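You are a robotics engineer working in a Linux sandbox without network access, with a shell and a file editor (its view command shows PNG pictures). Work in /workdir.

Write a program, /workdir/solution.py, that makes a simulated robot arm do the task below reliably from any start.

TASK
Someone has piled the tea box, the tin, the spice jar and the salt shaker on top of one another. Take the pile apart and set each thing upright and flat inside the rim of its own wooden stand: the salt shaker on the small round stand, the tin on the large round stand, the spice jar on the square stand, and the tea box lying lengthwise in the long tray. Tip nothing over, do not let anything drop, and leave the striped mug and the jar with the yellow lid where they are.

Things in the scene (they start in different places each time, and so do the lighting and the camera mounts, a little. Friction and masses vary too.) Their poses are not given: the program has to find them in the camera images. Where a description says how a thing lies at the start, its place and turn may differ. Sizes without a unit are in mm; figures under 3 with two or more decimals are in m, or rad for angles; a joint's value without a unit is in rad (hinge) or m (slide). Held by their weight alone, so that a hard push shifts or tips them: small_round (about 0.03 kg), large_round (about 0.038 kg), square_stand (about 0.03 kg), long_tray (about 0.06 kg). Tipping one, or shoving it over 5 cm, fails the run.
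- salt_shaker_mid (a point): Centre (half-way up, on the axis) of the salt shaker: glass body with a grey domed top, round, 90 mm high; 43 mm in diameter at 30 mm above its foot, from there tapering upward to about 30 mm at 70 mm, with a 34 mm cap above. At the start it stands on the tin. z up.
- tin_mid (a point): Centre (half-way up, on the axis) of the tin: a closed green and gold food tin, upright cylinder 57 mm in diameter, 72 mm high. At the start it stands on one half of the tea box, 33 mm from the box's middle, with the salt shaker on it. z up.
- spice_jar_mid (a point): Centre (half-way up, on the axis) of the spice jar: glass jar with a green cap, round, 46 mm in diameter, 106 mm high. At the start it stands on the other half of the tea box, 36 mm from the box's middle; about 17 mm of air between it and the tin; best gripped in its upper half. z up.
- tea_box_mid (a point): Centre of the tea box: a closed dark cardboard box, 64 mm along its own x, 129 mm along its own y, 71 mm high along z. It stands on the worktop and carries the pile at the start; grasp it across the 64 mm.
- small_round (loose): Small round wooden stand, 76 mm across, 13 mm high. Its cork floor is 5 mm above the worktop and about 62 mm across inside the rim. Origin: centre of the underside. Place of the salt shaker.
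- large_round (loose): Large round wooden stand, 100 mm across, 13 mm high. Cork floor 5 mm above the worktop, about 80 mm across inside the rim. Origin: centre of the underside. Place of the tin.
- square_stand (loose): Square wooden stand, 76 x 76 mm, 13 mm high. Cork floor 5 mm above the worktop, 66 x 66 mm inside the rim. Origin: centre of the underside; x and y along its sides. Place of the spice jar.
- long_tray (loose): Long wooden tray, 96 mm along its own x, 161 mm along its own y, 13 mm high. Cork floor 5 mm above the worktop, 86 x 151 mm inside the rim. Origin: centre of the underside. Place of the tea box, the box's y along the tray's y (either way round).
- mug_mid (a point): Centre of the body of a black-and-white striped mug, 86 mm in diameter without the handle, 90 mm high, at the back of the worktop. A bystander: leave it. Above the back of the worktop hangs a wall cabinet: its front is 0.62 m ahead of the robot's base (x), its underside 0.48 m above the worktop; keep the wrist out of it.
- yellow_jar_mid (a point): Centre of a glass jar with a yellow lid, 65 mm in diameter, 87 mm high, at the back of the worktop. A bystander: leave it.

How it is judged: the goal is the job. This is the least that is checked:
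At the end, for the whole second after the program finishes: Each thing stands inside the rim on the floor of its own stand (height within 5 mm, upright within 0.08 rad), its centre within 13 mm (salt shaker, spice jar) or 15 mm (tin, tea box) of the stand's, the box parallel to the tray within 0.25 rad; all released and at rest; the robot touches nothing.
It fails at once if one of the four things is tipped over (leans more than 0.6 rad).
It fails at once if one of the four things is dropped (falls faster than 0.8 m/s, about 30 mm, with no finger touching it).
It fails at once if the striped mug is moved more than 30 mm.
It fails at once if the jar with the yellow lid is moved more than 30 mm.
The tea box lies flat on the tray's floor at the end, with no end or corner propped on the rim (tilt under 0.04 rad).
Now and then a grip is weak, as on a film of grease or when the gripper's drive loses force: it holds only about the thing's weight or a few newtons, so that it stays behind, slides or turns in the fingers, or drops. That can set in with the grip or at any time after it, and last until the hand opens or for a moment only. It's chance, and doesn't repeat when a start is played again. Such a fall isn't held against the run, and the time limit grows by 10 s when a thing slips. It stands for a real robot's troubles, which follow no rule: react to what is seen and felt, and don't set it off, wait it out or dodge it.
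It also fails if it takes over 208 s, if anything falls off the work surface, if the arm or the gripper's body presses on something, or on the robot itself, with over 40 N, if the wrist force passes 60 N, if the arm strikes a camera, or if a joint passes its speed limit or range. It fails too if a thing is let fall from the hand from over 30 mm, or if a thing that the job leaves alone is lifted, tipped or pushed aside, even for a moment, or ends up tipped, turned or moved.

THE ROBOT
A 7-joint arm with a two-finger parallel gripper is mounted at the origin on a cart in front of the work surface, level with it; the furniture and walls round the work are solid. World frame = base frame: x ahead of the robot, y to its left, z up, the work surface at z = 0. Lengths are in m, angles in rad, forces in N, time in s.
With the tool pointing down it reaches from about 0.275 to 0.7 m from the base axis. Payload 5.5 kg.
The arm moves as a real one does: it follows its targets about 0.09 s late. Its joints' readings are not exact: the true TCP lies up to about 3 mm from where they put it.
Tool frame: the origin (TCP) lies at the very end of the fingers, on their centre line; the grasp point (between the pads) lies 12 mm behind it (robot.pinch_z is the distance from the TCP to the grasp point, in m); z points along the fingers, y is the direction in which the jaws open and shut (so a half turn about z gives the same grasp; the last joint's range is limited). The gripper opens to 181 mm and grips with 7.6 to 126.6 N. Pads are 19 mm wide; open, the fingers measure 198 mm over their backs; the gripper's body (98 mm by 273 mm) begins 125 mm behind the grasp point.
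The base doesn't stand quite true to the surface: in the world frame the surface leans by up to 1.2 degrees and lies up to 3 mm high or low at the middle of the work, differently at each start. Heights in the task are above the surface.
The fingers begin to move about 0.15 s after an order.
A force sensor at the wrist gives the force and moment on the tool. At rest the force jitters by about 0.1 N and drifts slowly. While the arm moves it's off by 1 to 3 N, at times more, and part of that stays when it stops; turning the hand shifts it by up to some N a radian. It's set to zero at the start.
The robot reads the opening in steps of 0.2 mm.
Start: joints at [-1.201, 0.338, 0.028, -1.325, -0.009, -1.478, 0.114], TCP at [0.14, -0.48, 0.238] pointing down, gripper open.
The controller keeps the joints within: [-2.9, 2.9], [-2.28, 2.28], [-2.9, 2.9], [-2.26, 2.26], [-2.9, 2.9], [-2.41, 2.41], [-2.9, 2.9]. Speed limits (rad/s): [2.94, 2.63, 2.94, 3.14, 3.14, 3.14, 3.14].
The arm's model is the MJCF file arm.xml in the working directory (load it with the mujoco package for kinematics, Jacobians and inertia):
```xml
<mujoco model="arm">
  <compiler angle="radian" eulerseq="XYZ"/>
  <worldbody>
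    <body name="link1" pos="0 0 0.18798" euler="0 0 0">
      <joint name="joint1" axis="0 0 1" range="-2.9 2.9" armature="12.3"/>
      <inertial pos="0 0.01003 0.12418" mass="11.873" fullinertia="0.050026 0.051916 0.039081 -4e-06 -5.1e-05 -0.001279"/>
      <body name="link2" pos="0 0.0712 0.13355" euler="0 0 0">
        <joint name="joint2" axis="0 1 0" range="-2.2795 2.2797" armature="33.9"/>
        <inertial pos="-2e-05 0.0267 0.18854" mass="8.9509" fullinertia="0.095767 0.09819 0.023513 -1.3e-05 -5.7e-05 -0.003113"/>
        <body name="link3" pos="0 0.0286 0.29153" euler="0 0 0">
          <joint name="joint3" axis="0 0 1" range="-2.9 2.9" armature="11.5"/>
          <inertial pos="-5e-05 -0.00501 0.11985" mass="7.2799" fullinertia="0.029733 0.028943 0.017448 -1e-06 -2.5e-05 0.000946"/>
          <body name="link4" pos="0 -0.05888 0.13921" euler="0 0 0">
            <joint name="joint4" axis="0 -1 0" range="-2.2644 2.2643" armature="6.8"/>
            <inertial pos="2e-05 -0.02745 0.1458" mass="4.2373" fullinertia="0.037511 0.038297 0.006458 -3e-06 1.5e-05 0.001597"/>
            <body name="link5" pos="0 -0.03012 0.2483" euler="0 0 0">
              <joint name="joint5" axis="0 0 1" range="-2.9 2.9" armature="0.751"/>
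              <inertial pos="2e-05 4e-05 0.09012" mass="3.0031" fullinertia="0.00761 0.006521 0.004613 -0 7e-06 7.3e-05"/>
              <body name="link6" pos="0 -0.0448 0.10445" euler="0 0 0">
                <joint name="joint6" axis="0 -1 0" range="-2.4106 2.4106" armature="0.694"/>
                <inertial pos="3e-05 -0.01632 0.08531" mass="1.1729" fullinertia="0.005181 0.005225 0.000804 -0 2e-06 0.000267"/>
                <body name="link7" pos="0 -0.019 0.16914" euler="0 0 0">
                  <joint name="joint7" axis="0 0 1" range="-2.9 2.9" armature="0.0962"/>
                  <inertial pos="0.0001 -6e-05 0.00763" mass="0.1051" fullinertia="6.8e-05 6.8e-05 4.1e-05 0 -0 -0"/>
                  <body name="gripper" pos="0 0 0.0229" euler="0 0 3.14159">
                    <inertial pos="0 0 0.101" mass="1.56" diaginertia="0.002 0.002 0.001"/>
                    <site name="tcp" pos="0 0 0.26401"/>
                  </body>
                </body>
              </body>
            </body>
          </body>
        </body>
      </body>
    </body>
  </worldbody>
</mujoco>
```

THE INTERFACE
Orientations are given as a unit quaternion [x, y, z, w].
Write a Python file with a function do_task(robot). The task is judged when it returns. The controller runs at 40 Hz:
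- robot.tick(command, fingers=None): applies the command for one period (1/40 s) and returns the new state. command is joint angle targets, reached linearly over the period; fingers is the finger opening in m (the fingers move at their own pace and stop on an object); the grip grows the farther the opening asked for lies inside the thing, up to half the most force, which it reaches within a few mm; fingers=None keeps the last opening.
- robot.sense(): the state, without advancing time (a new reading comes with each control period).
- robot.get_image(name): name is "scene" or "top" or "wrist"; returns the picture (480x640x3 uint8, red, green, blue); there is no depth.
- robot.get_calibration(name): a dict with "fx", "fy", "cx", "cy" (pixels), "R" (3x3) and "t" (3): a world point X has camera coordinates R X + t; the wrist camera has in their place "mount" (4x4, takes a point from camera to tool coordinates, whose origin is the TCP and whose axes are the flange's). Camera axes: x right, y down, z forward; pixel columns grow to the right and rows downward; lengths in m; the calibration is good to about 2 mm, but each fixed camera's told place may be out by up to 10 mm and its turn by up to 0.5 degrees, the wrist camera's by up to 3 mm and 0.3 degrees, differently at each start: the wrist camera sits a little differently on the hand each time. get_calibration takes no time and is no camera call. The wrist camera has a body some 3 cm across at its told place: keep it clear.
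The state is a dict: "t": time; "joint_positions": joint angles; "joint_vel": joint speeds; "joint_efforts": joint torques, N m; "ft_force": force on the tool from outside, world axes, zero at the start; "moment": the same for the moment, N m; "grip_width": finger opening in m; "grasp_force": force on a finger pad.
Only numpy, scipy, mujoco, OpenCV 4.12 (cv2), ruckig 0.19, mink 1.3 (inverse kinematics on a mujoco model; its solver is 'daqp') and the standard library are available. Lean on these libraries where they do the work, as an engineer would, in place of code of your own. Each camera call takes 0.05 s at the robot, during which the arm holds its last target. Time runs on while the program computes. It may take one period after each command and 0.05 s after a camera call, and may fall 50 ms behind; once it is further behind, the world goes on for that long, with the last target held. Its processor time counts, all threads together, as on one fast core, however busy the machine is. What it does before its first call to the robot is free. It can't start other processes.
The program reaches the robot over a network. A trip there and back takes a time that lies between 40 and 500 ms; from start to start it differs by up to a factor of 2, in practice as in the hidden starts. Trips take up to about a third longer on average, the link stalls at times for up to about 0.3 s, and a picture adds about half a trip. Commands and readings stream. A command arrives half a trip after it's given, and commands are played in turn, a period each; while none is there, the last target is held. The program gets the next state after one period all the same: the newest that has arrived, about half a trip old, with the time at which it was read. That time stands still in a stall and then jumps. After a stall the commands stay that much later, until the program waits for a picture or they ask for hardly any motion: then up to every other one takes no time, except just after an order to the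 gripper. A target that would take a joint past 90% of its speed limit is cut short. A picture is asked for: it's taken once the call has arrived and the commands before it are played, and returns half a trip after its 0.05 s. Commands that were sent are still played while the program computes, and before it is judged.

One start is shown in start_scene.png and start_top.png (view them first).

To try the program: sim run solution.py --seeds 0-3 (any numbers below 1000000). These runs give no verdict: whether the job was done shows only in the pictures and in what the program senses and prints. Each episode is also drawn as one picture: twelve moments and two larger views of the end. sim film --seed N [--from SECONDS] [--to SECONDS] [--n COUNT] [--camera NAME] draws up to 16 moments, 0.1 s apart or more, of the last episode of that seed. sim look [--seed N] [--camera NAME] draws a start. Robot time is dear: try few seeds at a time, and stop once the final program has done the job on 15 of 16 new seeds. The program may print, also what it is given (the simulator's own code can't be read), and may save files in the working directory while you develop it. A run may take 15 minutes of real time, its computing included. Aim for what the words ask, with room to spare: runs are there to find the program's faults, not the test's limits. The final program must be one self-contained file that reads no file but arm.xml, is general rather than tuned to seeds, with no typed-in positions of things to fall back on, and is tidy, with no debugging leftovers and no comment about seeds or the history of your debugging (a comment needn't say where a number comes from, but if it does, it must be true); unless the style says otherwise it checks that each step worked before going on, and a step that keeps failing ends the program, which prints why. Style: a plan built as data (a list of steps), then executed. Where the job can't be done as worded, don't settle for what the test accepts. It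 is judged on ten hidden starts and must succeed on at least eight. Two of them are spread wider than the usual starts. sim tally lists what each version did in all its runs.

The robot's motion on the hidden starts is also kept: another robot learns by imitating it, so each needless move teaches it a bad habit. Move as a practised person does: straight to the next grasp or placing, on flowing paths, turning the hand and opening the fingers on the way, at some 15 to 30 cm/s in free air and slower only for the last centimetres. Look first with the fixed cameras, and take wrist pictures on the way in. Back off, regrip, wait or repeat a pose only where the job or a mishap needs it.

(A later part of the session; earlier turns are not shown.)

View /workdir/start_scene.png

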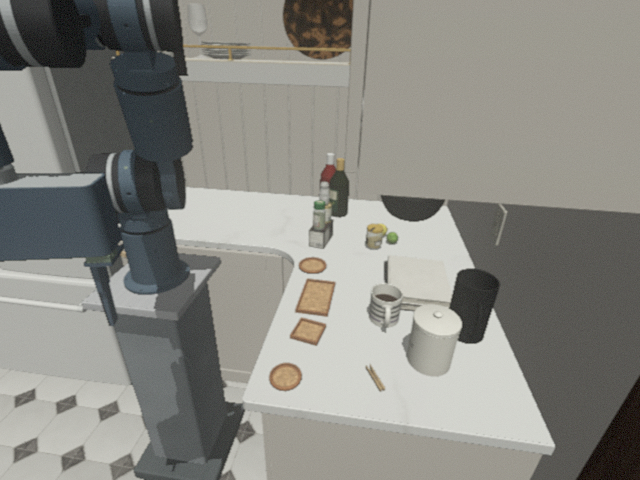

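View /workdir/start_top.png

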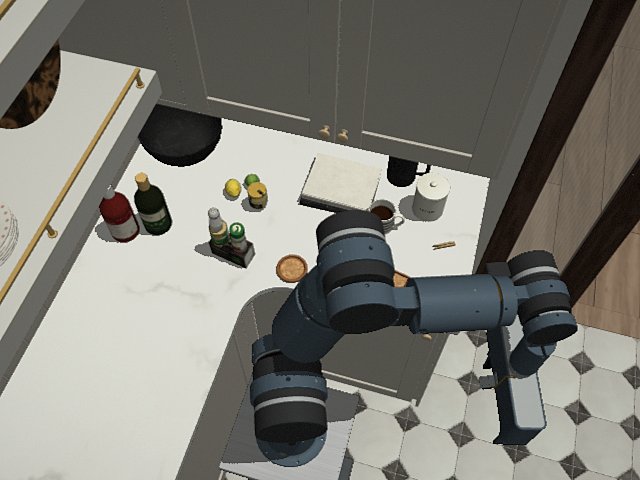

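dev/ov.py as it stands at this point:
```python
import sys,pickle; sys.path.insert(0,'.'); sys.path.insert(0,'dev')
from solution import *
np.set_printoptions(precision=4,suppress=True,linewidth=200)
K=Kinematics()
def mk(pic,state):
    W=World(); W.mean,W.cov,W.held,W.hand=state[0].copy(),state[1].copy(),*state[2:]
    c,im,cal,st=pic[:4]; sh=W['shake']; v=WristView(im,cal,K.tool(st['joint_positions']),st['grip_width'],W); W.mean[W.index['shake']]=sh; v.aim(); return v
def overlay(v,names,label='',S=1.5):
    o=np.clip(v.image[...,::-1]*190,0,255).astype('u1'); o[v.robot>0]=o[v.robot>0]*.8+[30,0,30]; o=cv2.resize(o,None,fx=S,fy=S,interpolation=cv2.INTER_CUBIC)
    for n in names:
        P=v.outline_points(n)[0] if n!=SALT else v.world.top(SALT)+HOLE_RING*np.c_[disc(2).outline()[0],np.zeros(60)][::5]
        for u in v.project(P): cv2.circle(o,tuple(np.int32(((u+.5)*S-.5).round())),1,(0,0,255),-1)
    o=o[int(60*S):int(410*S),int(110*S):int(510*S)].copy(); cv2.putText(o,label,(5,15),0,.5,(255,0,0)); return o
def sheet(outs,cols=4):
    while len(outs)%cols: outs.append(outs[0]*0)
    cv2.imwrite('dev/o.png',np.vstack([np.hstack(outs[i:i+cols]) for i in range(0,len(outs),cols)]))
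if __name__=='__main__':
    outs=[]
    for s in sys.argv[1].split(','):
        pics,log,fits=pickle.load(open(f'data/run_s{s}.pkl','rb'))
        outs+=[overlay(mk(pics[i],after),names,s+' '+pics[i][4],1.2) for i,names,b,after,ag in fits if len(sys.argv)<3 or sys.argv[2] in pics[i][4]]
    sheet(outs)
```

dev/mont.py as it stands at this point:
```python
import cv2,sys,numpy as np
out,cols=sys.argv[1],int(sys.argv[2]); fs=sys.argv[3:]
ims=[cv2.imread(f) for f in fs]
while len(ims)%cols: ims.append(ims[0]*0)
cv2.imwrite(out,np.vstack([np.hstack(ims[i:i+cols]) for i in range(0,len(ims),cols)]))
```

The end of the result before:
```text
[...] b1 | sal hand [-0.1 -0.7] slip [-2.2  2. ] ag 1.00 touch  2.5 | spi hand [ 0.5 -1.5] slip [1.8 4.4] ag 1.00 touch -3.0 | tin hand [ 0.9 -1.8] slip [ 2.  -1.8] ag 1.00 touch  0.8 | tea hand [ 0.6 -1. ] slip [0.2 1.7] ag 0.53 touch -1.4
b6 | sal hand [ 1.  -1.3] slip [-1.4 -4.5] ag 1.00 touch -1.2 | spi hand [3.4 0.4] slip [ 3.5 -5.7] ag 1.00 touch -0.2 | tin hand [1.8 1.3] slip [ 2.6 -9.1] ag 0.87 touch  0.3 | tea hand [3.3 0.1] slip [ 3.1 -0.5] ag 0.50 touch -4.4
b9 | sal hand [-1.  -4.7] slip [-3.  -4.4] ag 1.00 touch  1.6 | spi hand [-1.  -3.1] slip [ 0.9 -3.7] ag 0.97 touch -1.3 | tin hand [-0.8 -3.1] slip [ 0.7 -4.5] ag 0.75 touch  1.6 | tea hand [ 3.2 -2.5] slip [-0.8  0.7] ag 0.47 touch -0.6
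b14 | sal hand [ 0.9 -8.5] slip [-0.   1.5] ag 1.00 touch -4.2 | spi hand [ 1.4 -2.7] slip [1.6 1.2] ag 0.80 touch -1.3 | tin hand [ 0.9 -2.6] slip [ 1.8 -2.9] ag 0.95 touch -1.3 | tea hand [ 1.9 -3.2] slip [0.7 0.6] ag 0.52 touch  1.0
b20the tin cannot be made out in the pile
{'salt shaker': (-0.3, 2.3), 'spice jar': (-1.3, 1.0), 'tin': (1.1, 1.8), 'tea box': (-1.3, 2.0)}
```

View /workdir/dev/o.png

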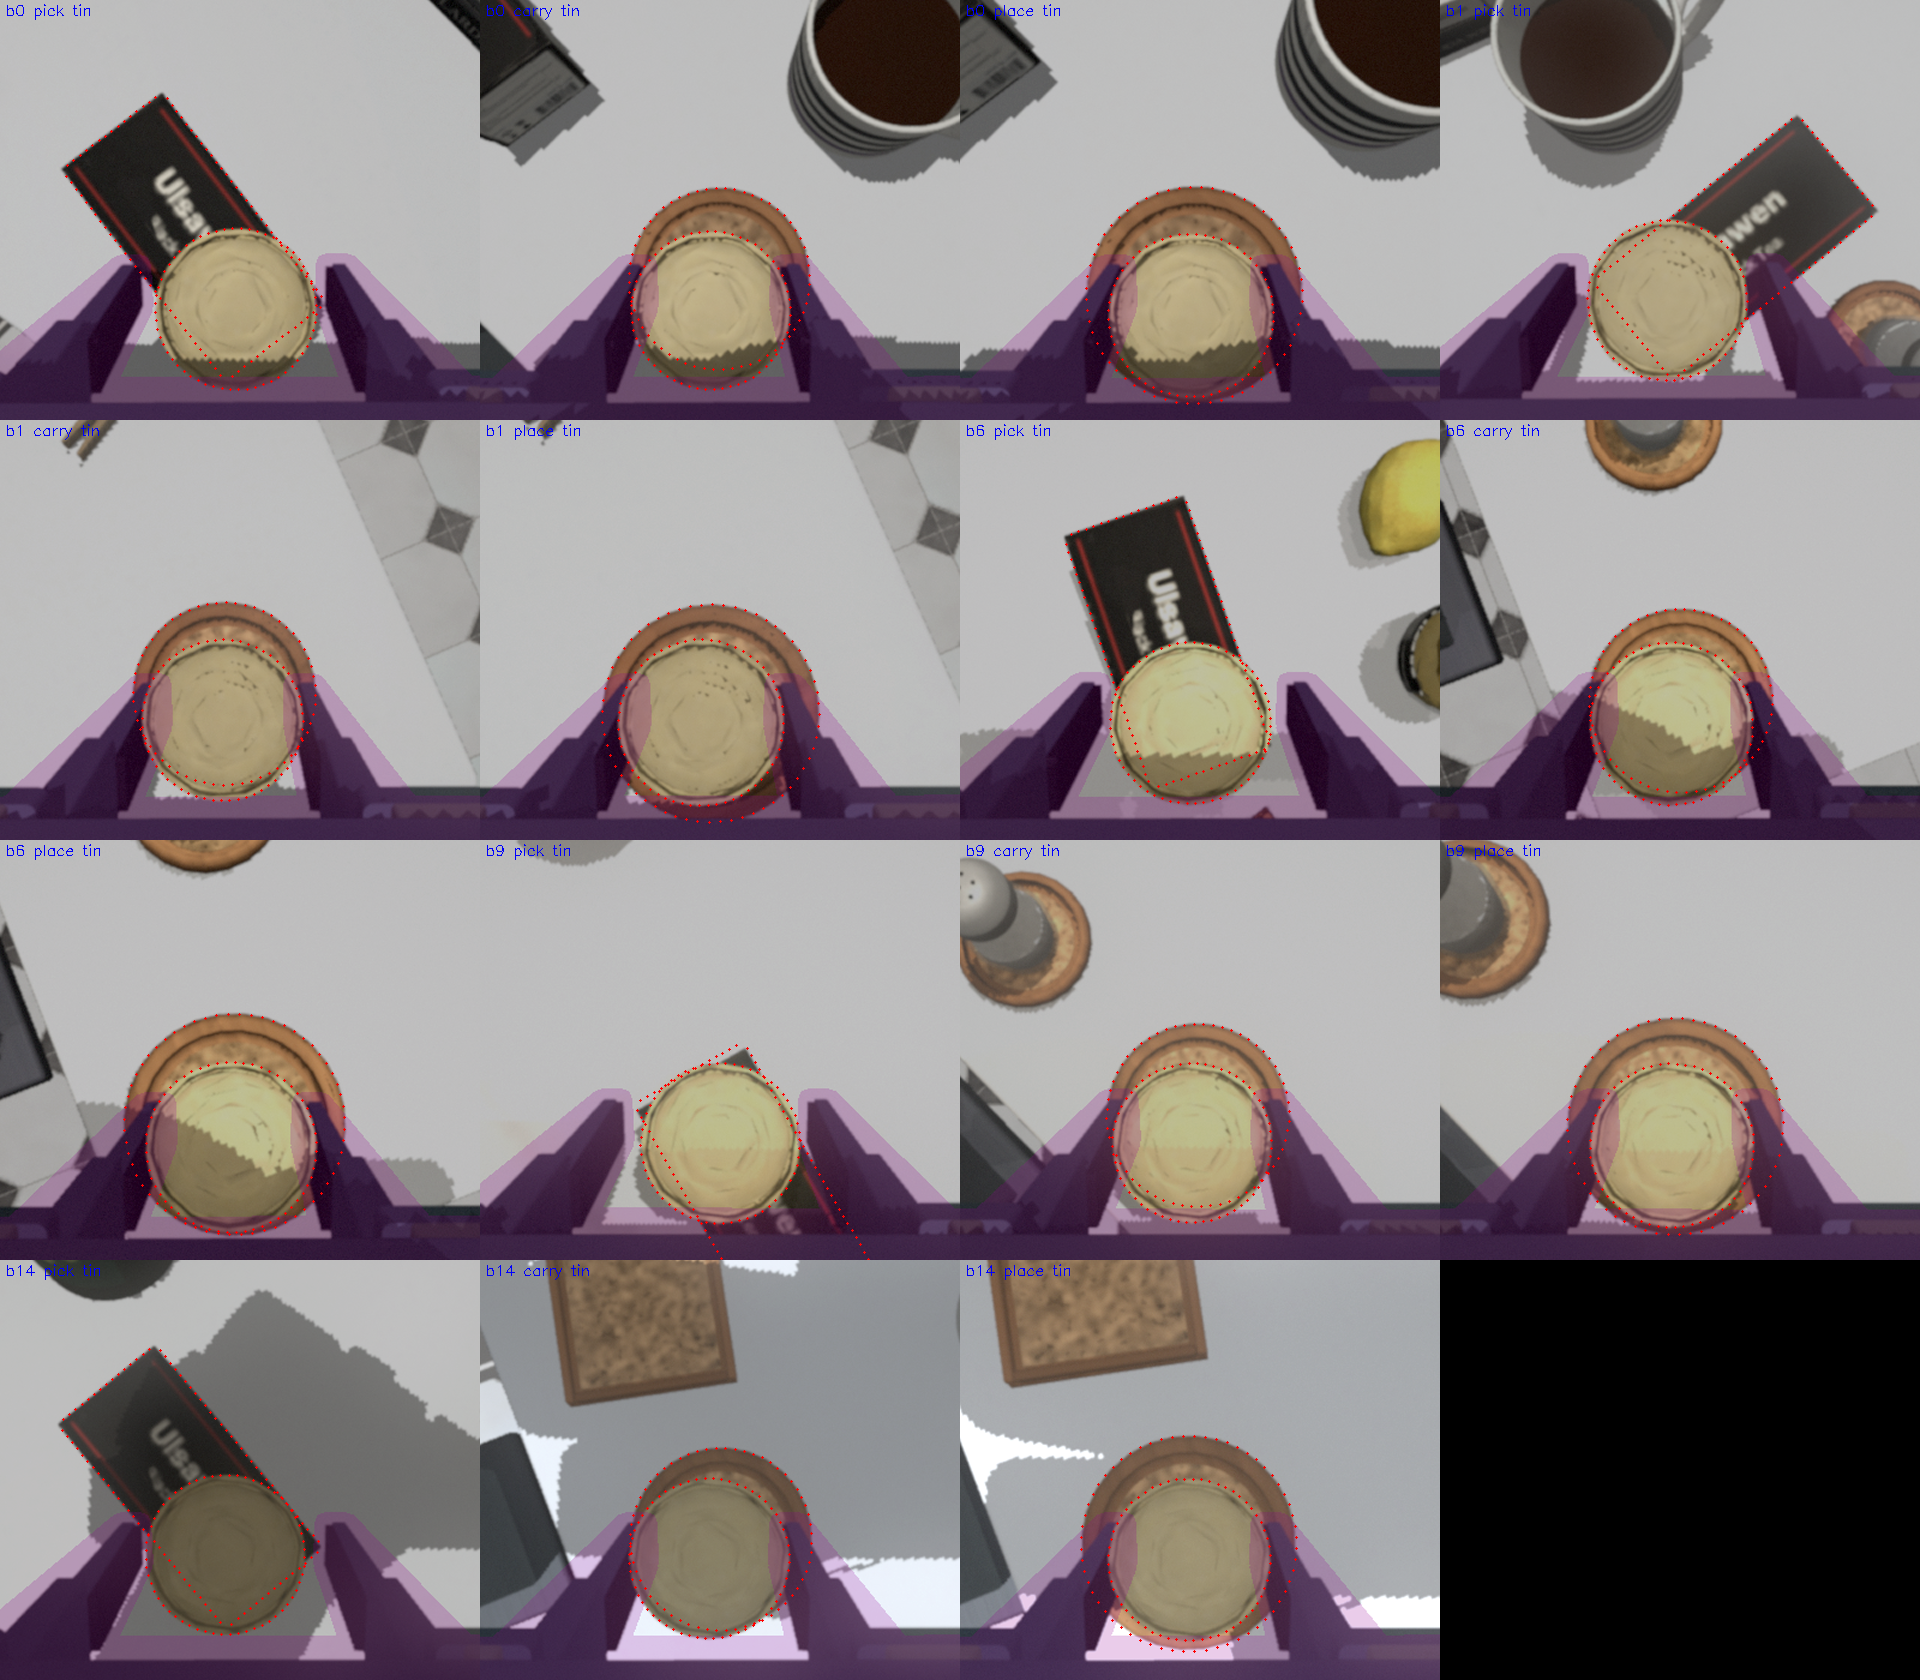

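```bash
cd /workdir; cat > dev/dist.py <<'E'
from ov import *
for s in (0,6,9,14):
    pics,log,fits=pickle.load(open(f'keep/b{s}.pkl','rb'))
    for i,names,b,after,ag in fits[:3]:
        v=mk(pics[i],after); out='%s %s'%(s,pics[i][4])
        for n in names:
            if n==SALT or ag.get(n,0)<.4: continue
            P,T=v.outline_points(n); N,o,f=find_edges(v,P,T,FACES[n].material,3); f&=v.shows(v.project(P)[None])[0]
            A=np.c_[N,np.ones(len(N))][f]; x=np.linalg.lstsq(A,o[f],rcond=None)[0]
            out+=' | %s at %s shift %s grow %.2f'%(n[:3],v.project(P).mean(0).round(0),x[:2].round(1),x[2])
        print(out, 'mount',(v.world['mount']*1e3).round(1))
    g=pics[2][1][...,1].astype(float); g=cv2.blur(g,(9,1)); rows=[]
    for c in range(190,460,33):
        d=-np.diff(g[355:420,c]); k=d.argmax(); w=np.clip(d[max(k-2,0):k+3],0,None); rows.append(355+k-2+(w*np.arange(len(w))).sum()/w.sum())
    print(np.round(rows,2))
    for k in (2,3):
      g=pics[k][1][...,1].astype(float); cv2.imwrite(f'dev/p{s}_{k}.png',pics[k][1][...,::-1])
E
python dev/dist.py; python dev/mont.py dev/o.png 3 dev/p6_[23].png dev/p14_[23].png dev/p9_[23].png
```

View /workdir/dev/o.png

```text
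0 scan salt shaker | sma at [399. 204.] shift [ 0.1 -0. ] grow -0.67 | lar at [212. 203.] shift [-0. -0.] grow -0.45 mount [-1.5 -0.9  2.1  0.9 -0.5  2.8]
0 inspect salt shaker | spi at [168. 186.] shift [0.2 0.1] grow 0.29 | tin at [257. 197.] shift [-0.5  0.6] grow 0.24 | tea at [226. 203.] shift [-1.4  0.5] grow -0.86 | sma at [596. 213.] shift [1.6 0.4] grow -1.46 | lar at [410. 211.] shift [ 0.7 -0.5] grow -1.02 mount [-1.5 -1.1  2.2  0.5 -0.5  2. ]
0 pick salt shaker | spi at [183. 284.] shift [-0.1 -0.3] grow 0.04 | tin at [303. 289.] shift [-0.1  0.1] grow 0.32 mount [-1.  -1.4  2.2 -0.7 -2.4  2.2]
[366.93 366.95 365.85 365.62 394.89 393.77 393.79 393.79 393.81]
6 scan salt shaker | sma at [338. 185.] shift [ 0. -0.] grow -0.26 | lar at [467. 220.] shift [0.1 0. ] grow -0.26 | lon at [122. 181.] shift [-0.  0.] grow 0.12 mount [-2.9 -0.4 -0.6  1.3 -2.4  3.9]
6 inspect salt shaker | spi at [144. 161.] shift [-0.9 -0.3] grow 0.43 | tin at [234. 172.] shift [0.3 0.2] grow 0.11 | tea at [207. 186.] shift [-1.2  1. ] grow -0.95 | squ at [360. 203.] shift [ 0. -0.] grow -0.15 | lon at [511. 216.] shift [-51252.6  -3962. ] grow -20.02 mount [-0.9  0.2  3.8  2.2 -3.5  4.1]
6 pick salt shaker | spi at [206. 256.] shift [-0.1 -0.1] grow 0.02 mount [-1.1 -0.9  3.9 -2.5 -2.7  3.9]
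[391.82 360.42 360.82 359.99 360.11 390.75 390.77 390.81 390.81]
9 scan salt shaker | sma at [348. 194.] shift [0. 0.] grow -0.13 | lar at [469. 191.] shift [0.1 0. ] grow -0.28 | lon at [206. 155.] shift [-0.  0.] grow 0.07 mount [-2.1  1.   1.7  0.3 -2.2  0.4]
9 inspect salt shaker | spi at [251. 217.] shift [-0.1  0. ] grow -0.25 | tin at [179. 194.] shift [0.1 0.1] grow -0.42 | tea at [227. 200.] shift [153169.8  39201.5] grow -280.67 | squ at [339.  56.] shift [-0.  -0.1] grow -0.51 | lon at [528.  74.] shift [ 0.1 -0.1] grow -0.46 mount [-1.   1.   2.5  0.1 -5.2  1.9]
9 pick salt shaker mount [-1.6  0.3  2.6 -2.5 -2.9  1.7]
[387.13 387.79 387.22 374.75 373.91 387.32 387.77 387.8  387.79]
14 scan salt shaker | sma at [578. 165.] shift [ 0.5 -0.1] grow -0.67 | squ at [ 87. 231.] shift [-0. -0.] grow -0.64 | lar at [394. 216.] shift [ 0. -0.] grow -0.23 | lon at [249. 207.] shift [-0. -0.] grow 0.02 mount [-1.3 -0.4  1.7  0.5 -1.3  0.6]
14 inspect salt shaker | spi at [ 74. 181.] shift [-0. -0.] grow -0.32 | tin at [168. 166.] shift [-0.5  0. ] grow 0.21 | tea at [155. 190.] shift [-0.6  1.2] grow -1.17 | squ at [375. 218.] shift [ 0.  -0.3] grow -0.28 | lon at [537. 195.] shift [-0.1  0.1] grow -0.24 mount [-0.4 -0.4  1.7  0.4 -4.   0.7]
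14 pick salt shaker | spi at [207. 245.] shift [ 0.2 -0.5] grow -0.45 mount [-2.6 -1.6  1.7 -4.1  3.8  0.2]
[392.71 392.88 356.48 354.94 354.96 354.78 392.82 391.79 391.81]
```

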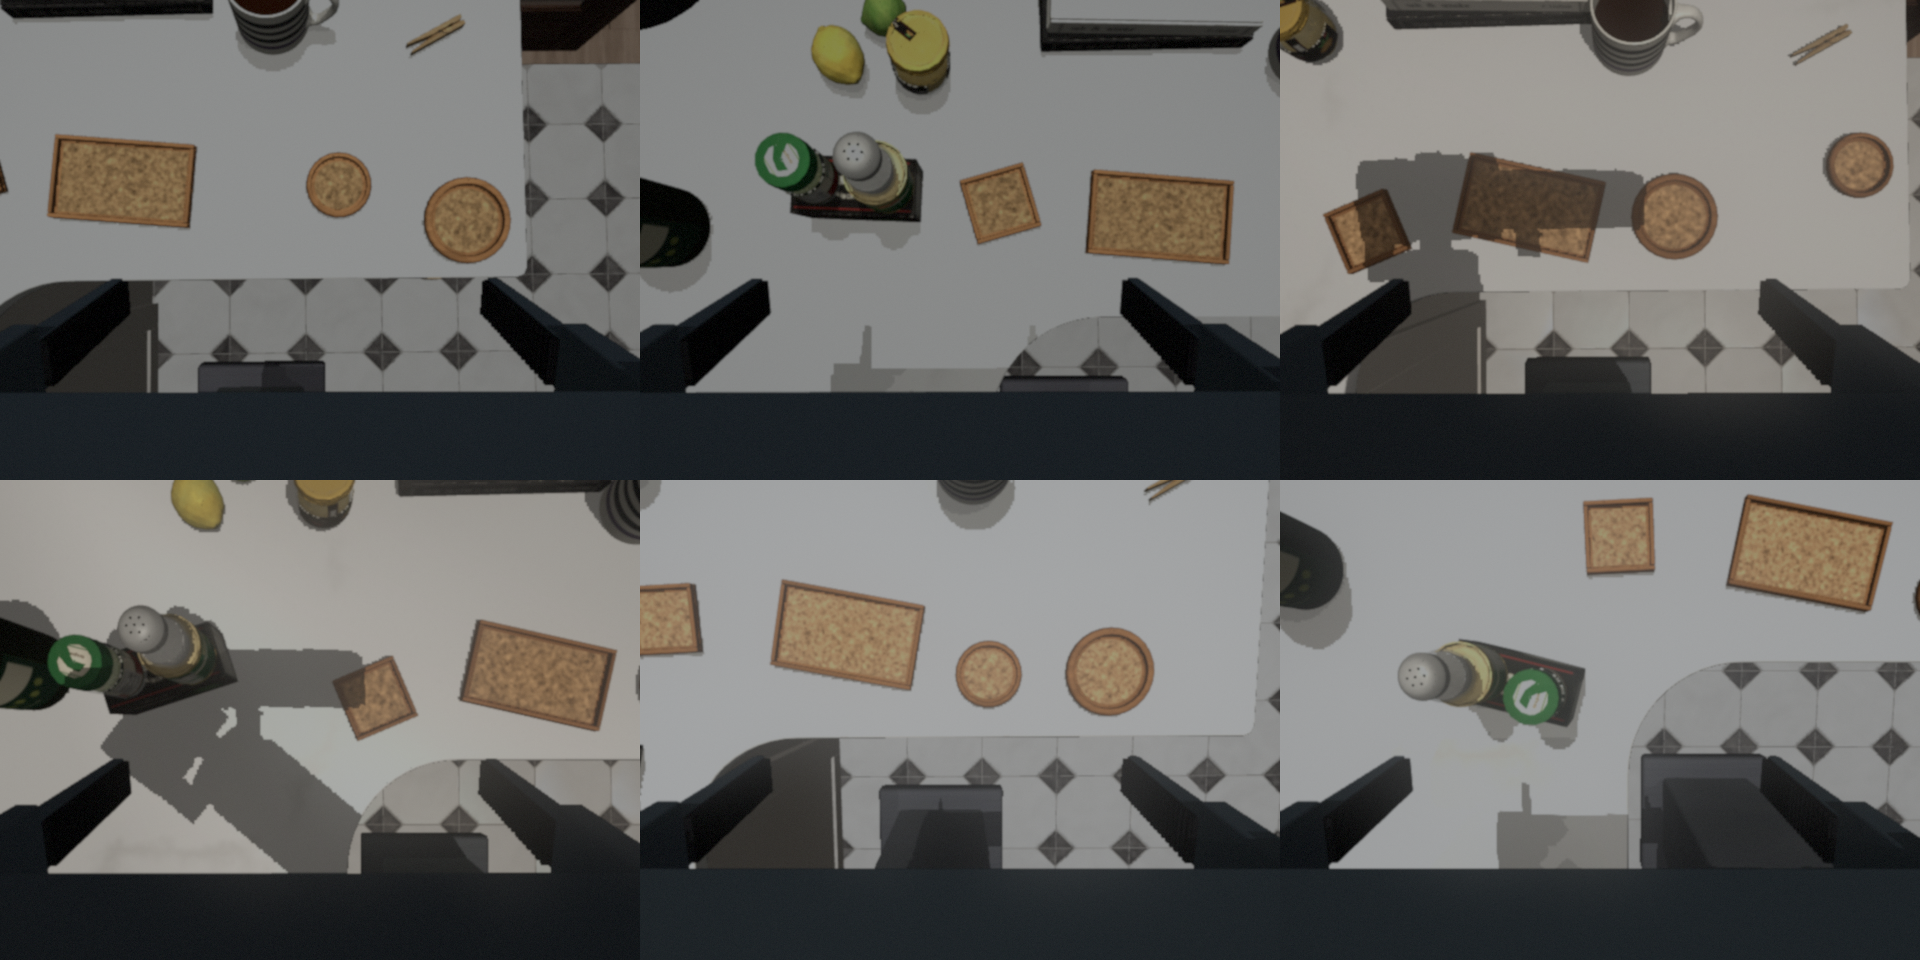

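```bash
cd /workdir; cat > dev/vel.py <<'E'
from ov import *
K.pinch=.0115
for s in (0,6,14):
    pics,log,fits=pickle.load(open(f'keep/b{s}.pkl','rb'))
    for p in pics[2:]:
        if 'place' in p[4]: continue
        st=p[3]; q=st['joint_positions']; a=K.pose(q); nxt=log[p[5]][3]
        print(s,p[4][:10],'vel',((K.pose(q+st['joint_vel']*.01)-a)*1e5).round(0),'off',((a-K.pose(log[p[5]-1][1]))*1e3).round(1),'dt',round(nxt['t']-st['t'],2),((K.pose(nxt['joint_positions'])-a)*1e3).round(1))
E
python dev/vel.py
```

```text
0 scan salt  vel [ -3.   7.   1.  18. -10.   4.] off [-0.6 -0.9 -0.1 -2.3  0.9 -1. ] dt 0.02 [-0.   0.2 -0.   0.4 -0.2  0.2]
0 inspect sa vel [ -5.  -6.  -9.  -6. -11. -13.] off [0.  1.6 1.5 2.2 1.5 2.4] dt 0.03 [-0.1 -0.1 -0.2 -0.1 -0.2 -0.2]
0 pick salt  vel [ 1.  2.  1.  6.  3. -1.] off [ 0.3  0.6 -0.1  0.8  0.   0.3] dt 0.03 [-0.   0.  -0.   0.1 -0.  -0. ]
0 carry salt vel [11.  1.  4.  2. 20.  1.] off [-0.9  2.1 -1.3  2.8 -3.7  1.4] dt 0.03 [ 0.3 -0.1  0.1  0.   0.5 -0.2]
0 pick spice vel [-1.  3. -2. -2.  1.  5.] off [ 0.6  0.4  1.   0.9  1.1 -1.4] dt 0.0 [0. 0. 0. 0. 0. 0.]
0 carry spic vel [ 0.  1. -0.  2.  0. -3.] off [0.3 0.8 0.4 0.5 0.6 0.6] dt 0.02 [ 0.1 -0.   0.  -0.   0.1 -0.1]
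0 pick tin vel [ -3.  -4.  -3. -11.  -4.   5.] off [ 0.4  0.7  0.6  1.3  0.7 -0.7] dt 0.02 [ 0.  -0.1 -0.  -0.2  0.   0. ]
0 carry tin vel [-1.  2. -2.  2. -0.  3.] off [-0.6 -0.6  0.6 -1.  -0.3 -0.2] dt 0.07 [ 0.1  0.   0.   0.   0.2 -0.2]
0 pick tea b vel [-3.  4. -2.  2.  2.  7.] off [ 0.4  0.5  0.3  0.8  0.4 -0.6] dt 0.03 [-0.   0.  -0.  -0.   0.   0.1]
0 carry tea  vel [ 3.  4.  0. -3.  7. -4.] off [ 0.3  0.9  1.7  0.2  2.4 -0.3] dt 0.02 [ 0.   0.  -0.  -0.1  0.  -0. ]
6 scan salt  vel [ 6.  0.  3.  5. 12. -3.] off [-1.1  0.4 -0.7  0.2 -2.2  0.4] dt 0.02 [ 0.1  0.   0.1  0.1  0.2 -0. ]
6 inspect sa vel [ -2.  -5.  -1.  -4.  -3. -15.] off [-0.3  0.7 -1.6  0.9 -2.1  0.3] dt 0.09 [-0.  -0.4  0.  -0.4 -0.  -0.8]
6 pick salt  vel [ -0.  -4.  -6. -10.  -7.   1.] off [0.3 0.7 1.3 0.9 1.9 0.3] dt 0.02 [-0.  -0.1 -0.1 -0.1 -0.1 -0. ]
6 carry salt vel [-1.  2.  0.  9. -0. -0.] off [-0.3  0.1  0.4 -0.1  0.2 -0.7] dt 0.03 [-0.  0. -0.  0.  0.  0.]
6 pick spice vel [-5.  8.  1.  9.  8.  3.] off [ 1.3 -0.7  1.  -1.2  0.5 -1.7] dt 0.02 [-0.1  0.2 -0.   0.2  0.1  0.1]
6 carry spic vel [ 5. -1.  4. -4.  6. -5.] off [-2.1  1.4 -0.8  3.4 -1.7  1. ] dt 0.03 [ 0.1 -0.   0.1 -0.1  0.2 -0.1]
6 pick tin vel [-1. -2. -2. -3. -0.  4.] off [ 0.9 -0.2  0.7 -0.6  0.5 -1.1] dt 0.02 [-0.   0.  -0.   0.   0.1  0.1]
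6 carry tin vel [ 2. -6.  0.  2. -9. -8.] off [-0.6  1.3  0.1 -0.4  1.8  1.5] dt 0.02 [ 0.  -0.1  0.   0.  -0.1 -0.1]
6 pick tea b vel [-5.  6. -3. 11.  1.  2.] off [ 1.2 -0.6  1.  -1.3  0.1 -1.6] dt 0.02 [-0.1  0.1 -0.   0.2 -0.  -0. ]
6 carry tea  vel [ 1. -0. -1. -1.  3. -6.] off [ 1.3 -1.   1.8 -0.8 -0.4 -3. ] dt 0.02 [-0.   0.  -0.  -0.1  0.1  0. ]
14 scan salt  vel [ 3. -1.  2. -1.  5. -1.] off [-1.6 -0.5 -0.5 -2.  -1.6  0.9] dt 0.03 [ 0.1  0.1  0.1  0.1  0.2 -0. ]
14 inspect sa vel [  1.  -4.   1. -12.  -1.  -0.] off [ 0.1  0.3 -1.4  0.6 -1.5 -1. ] dt 0.08 [-0.1 -0.2 -0.  -0.3 -0.2 -0.4]
14 pick salt  vel [ 1. -6. -7. -9. -7.  4.] off [ 0.4  0.9  1.7  1.2  2.3 -1. ] dt 0.02 [ 0.  -0.1 -0.1 -0.2 -0.1  0.1]
14 carry salt vel [ -3.  -1.   3.  13. -12.   2.] off [-0.6  0.5 -1.  -3.9  3.7  2.5] dt 0.0 [0. 0. 0. 0. 0. 0.]
14 pick spice vel [-2.  1. -2. -1.  0.  4.] off [ 1.1 -0.3  0.8 -1.1  0.7 -1.2] dt 0.04 [-0.1 -0.  -0.1  0.  -0.1  0.1]
14 carry spic vel [ 3.  3.  2.  9.  5. -7.] off [-2.5  0.2 -2.1  1.5 -3.2  4. ] dt 0.03 [ 0.1  0.   0.   0.1  0.1 -0.1]
14 pick tin vel [-4.  4. -1.  3.  1.  3.] off [ 1.4 -0.9  1.  -1.6  0.5 -1.8] dt 0.02 [-0.1  0.1 -0.   0.2  0.1  0.1]
14 carry tin vel [ 5. -2.  3.  1.  2. -9.] off [-0.9  1.4 -0.7  1.5  0.2  2.1] dt 0.02 [ 0.1 -0.   0.1  0.1  0.  -0.1]
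14 pick tea b vel [ 2. -0. -1. -1. -1. -2.] off [ 0.4  0.3  0.5 -0.1  0.5 -0.8] dt 0.02 [ 0.  0.  0.  0.  0. -0.]
14 carry tea  vel [ 2.  0.  1.  1.  1. -6.] off [ 0.5  0.2  0.6  0.5 -0.1 -1. ] dt 0.02 [ 0.  -0.  -0.   0.   0.  -0.1]
```

```bash
cd /workdir; cat > dev/ba.py <<'E'
from ov import *
K.pinch=.0115
runs=sys.argv[1].split(','); JS=float(sys.argv[2])
G=['wood','dark','green','gold','fing','fgap','fz']+['sz'+n[:3] for n in SHAPES]+['h'+n[:3] for n in THINGS]+['touch'+n[:3] for n in THINGS]
gp=np.array([.7]*4+[.01,.001,.001]+[.0005]*8+[.002,.002,.002,.002]+[.003]*4); gp[G.index('szsal')]=.0002
if len(sys.argv)>3: exec(sys.argv[3])
HG=np.diag(gp**-2.); bG=np.zeros(len(G)); per=[]
for f in runs:
    pics,log,fits=pickle.load(open('keep/%s.pkl'%f,'rb')); n0=len(World().mean); NV=len(fits); N=n0+7+3*NV
    H=np.zeros((N+len(G),)*2); b=np.zeros(N+len(G)); W0=World(); ref=W0.mean.copy(); obs=[]
    first=[x for x in fits if pics[x[0]][4].startswith('pick salt')][0][3][0]; ref[:]=first; ref[W0.index['shake']]=0;ref[W0.index['slip']]=0
    ref[W0.index[TRAY]]=fits[-1][3][0][W0.index[TRAY]]
    def add(r,y,w):
        global H,b
        H+=r.T@w@r; b+=r.T@w@y; obs.append((r,y,w))
    def one(d,y,s):
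        r=np.zeros((1,N+len(G)))
        for i,v in d: r[0,i]+=v
        add(r,np.array([y]),np.eye(1)/s**2)
    for k in('plane','mount','slip','shake'):
        for i,s in zip(W0.index[k],World.SPREAD[k]): one([(i,1)],-ref[i],s)
    for i in range(7): one([(n0+i,1)],0,JS)
    for i in range(3*NV): one([(n0+7+i,1)],0,.0004)
    for n in SHAPES:
        ix=W0.index[n]; pt=World.plane_terms(ref[ix]); [one([(i,1)],0,.05) for i in ix]
        one([(ix[2],1),(W0.index['plane'],-pt)],IN_PILE.get(n,(0,0))[1]-ref[ix[2]]+pt@ref[W0.index['plane']],.0002)
    def jac(q,P):
        K.tool(q); return np.stack([np.cross(K.data.xaxis[j],P-K.data.xanchor[j]) for j in range(7)],-1)
    for vi,(i,names,bf,after,ag) in enumerate(fits):
        v=mk(pics[i],after); step=pics[i][4]; w=v.world; q=pics[i][3]['joint_positions']
        hidden=np.full(v.robot.shape,-1,'f4')
        for n in sorted(THINGS,key=lambda n:w.top(n)[2]): v.paint(hidden,w.hull(n),w.top(n)[2],3)
        gone=THINGS[:[t in step for t in THINGS].index(True)+(not step.startswith(('pick','insp','scan')))]
        for n in [n for n in names if n not in gone]+['fingers']*('fingers' in ag):
            holes=find_holes(v,w.top(SALT),.02) if n==SALT else None
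            if n==SALT and holes is None: continue
            P,Nn,o=v.measure_fingers(3) if n=='fingers' else v.measure(n,3,hidden,holes)
            if len(P)<6: continue
            r0=v.rows(n,P,Nn); r=np.zeros((len(P),N+len(G))); r[:,:n0]=r0; y=o+r0@(w.mean-ref if n not in SHAPES else np.where(np.isin(np.arange(n0),W0.index[n][3:]),nearest_turn(w.mean-ref,0,np.pi/2),w.mean-ref))
            sl=np.einsum('nij,nj->ni',v.project(P[:,None]+1e-5*np.eye(3))-v.project(P)[:,None],Nn)/1e-5
            if n=='fingers':
                r[:,N+G.index('dark')]=1; r[:,N+G.index('fgap')]=sl@v.tool[:3,1]*np.sign((P-v.tool[:3,3])@v.tool[:3,1]); r[:,N+G.index('fz')]=sl@v.tool[:3,2]
            else:
                r[:,n0:n0+7]=-np.einsum('ni,nij->nj',sl,jac(q,P)); r[:,n0+7+3*vi:n0+10+3*vi]=-sl
                if n!=SALT: r[:,N+G.index(FACES[n].material.__name__)]=1
                r[:,N+G.index('sz'+n[:3])]=np.linalg.norm(sl[:,:2],axis=1)
                if n in THINGS: r[:,N+G.index('h'+n[:3])]=sl[:,2]
            ws=(.3**-2 if n==SALT else .8**-2)/(1+(o-np.median(o))**2)**2; add(r,y,np.diag(ws)-np.outer(ws,ws)/(ws.sum()+.15**-2))
    touches=[]
    for th in THINGS:
        pk=[l for l in log if l[0]=='pick '+th]; L=[l[3] for l in log if l[0]=='place '+th]
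        c=[st for st in L if st['ft_force'][2]-L[0]['ft_force'][2]>5]
        if not c: continue
        qa,qb=pk[-1][3]['joint_positions'],c[0]['joint_positions']; a,bb=K.pose(qa),K.pose(qb); ia,ib=W0.index[th][2],W0.index[STAND_OF[th]][2]
        one([(ia,1),(ib,-1),(np.arange(n0,n0+7),jac(qb,bb[None,:3])[0,2]-jac(qa,a[None,:3])[0,2]),(N+G.index('touch'+th[:3]),-1)],-(ref[ia]+bb[2]-a[2]-ref[ib]-CORK),.0007); touches.append(obs[-1])
    A=np.linalg.inv(H[:N,:N]); HG+=H[N:,N:]-H[N:,:N]@A@H[:N,N:]; bG+=b[N:]-H[N:,:N]@A@b[:N]; per.append((f,A,H,b,N,obs,touches,ref))
g=np.linalg.solve(HG,bG); sd=np.sqrt(np.diag(np.linalg.inv(HG)))
print(' '.join('%s %.2f±%.2f'%(n,x*k,s*k) for i,(n,x,s) in enumerate(zip(G,g,sd)) for k in [1 if i<5 else 1e3]))
for f,A,H,b,N,obs,touches,ref in per:
    x=np.r_[A@(b[:N]-H[:N,N:]@g),g]; print(f,'chi2 %.0f'%sum((y-r@x)@w@(y-r@x) for r,y,w in obs),'plane',((ref+x[:n0])[:3]*1e3).round(1),'mount',((ref+x[:n0])[3:9]*1e3).round(1),'joints',(x[n0:n0+7]*1e3).round(1),'touch',[round(float((y-r@x)[0]*1e3),1) for r,y,w in touches])
E
A=b0,b1,b6,b9,b14,b20,a4; python dev/ba.py $A 1e-6; python dev/ba.py $A .002
```

```text
wood -0.55±0.09 dark -0.47±0.11 green -0.32±0.18 gold 0.27±0.24 fing 0.00±0.01 fgap -0.01±0.23 fz -0.05±0.45 szsal -0.09±0.03 szspi 0.05±0.11 sztin -0.27±0.16 sztea -0.24±0.10 szsma -0.40±0.10 szsqu 0.13±0.09 szlar -0.50±0.10 szlon 0.15±0.10 hsal -0.60±0.50 hspi -1.04±0.49 htin -1.18±0.56 htea 1.30±0.55 touchsal -0.24±0.45 touchspi -0.57±0.33 touchtin -0.32±0.39 touchtea -0.31±0.42
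b0 chi2 247 plane [ -0.7 -10.6   7.4] mount [-1.7 -0.5  1.9  2.4  0.2  1.7] joints [-0. -0. -0.  0.  0.  0. -0.] touch [0.8, -0.2, -3.7]
b1 chi2 194 plane [-3.2 -9.3 -0.5] mount [ 0.7 -1.   1.5  0.2  1.3  2.2] joints [-0. -0. -0.  0. -0. -0.  0.] touch [-0.7, -0.3, 0.4, 0.1]
b6 chi2 206 plane [-2.   1.1  3.2] mount [-0.8 -0.6  3.6 -1.  -3.9  5.4] joints [-0.  0.  0.  0.  0.  0.  0.] touch [-0.3, -0.5, -0.8, 3.5]
b9 chi2 266 plane [-2.7 -9.  -6.6] mount [-1.  -0.4  2.2 -4.8 -5.2  1.8] joints [-0. -0.  0.  0.  0.  0.  0.] touch [-0.1, 0.3, -0.1, -0.2]
b14 chi2 225 plane [-2.9 -6.9 -8.9] mount [-1.4 -1.5  1.3 -3.9 -0.3  2. ] joints [ 0. -0.  0. -0.  0.  0.  0.] touch [0.2, -0.0, 0.4, -1.2]
b20 chi2 217 plane [ -3.7   3.6 -12.8] mount [-0.7 -0.2  2.5 -1.3 -2.   3.1] joints [-0.  0.  0. -0.  0. -0.  0.] touch [0.3, -0.2, -0.3, -2.2]
a4 chi2 287 plane [-0.4 -3.8 -5.9] mount [-0.6  1.7 -0.6  0.3 -3.   5.6] joints [-0. -0. -0.  0. -0.  0.  0.] touch [-0.2, 0.9, 4.0]
wood -0.62±0.09 dark -0.45±0.11 green -0.32±0.18 gold 0.32±0.24 fing 0.00±0.01 fgap 0.15±0.23 fz 0.10±0.48 szsal -0.09±0.03 szspi 0.07±0.11 sztin -0.26±0.16 sztea -0.21±0.10 szsma -0.23±0.10 szsqu 0.30±0.10 szlar -0.34±0.11 szlon 0.34±0.11 hsal 0.28±0.54 hspi -0.26±0.52 htin -0.44±0.59 htea 1.97±0.59 touchsal -0.22±0.46 touchspi -0.47±0.33 touchtin -0.47±0.40 touchtea -0.30±0.43
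b0 chi2 243 plane [ -1.  -11.9   7.4] mount [-2.  -1.   1.7  0.8  1.3  2.1] joints [-0.2 -0.1 -1.   0.6  0.8  1.3 -1. ] touch [0.8, 0.0, -3.8]
b1 chi2 186 plane [-2.3 -8.8 -0.6] mount [ 0.7 -0.9  1.2  0.8  1.2  2.3] joints [-0.  -1.4 -0.6  2.3 -0.2 -1.9  0.6] touch [-0.4, -0.3, 0.3, 0.1]
b6 chi2 192 plane [-3.9 -0.4  2.7] mount [-1.  -0.9  3.3 -2.1 -3.3  3.7] joints [-0.   2.7  3.   0.5 -0.1  0.7  1.9] touch [-0.3, -0.6, -0.6, 3.3]
b9 chi2 252 plane [ -2.7 -10.   -6.5] mount [-1.5 -0.5  1.9 -5.1 -3.6  0.9] joints [-0.1 -1.   1.5  1.1  0.1  0.6  0.5] touch [0.0, 0.2, -0.2, -0.4]
b14 chi2 228 plane [-2.8 -4.8 -8.8] mount [-1.8 -1.6  1.1 -4.   1.   0.6] joints [ 0.1 -1.8  0.8 -0.8  0.6  0.7  1.2] touch [0.1, 0.2, 0.4, -1.0]
b20 chi2 201 plane [ -4.7   5.7 -13.4] mount [-0.8 -0.4  2.2 -1.9 -1.8  2.3] joints [ 0.   0.8  1.1 -0.2 -0.   0.   3.4] touch [0.3, -0.1, -0.1, -2.0]
a4 chi2 268 plane [ 0.2 -2.4 -5. ] mount [-0.6  1.3 -0.8 -0.9 -3.4  4.3] joints [ 0.   0.1 -3.8  3.9 -1.1  0.1  3. ] touch [-0.3, 0.7, 4.0]
```

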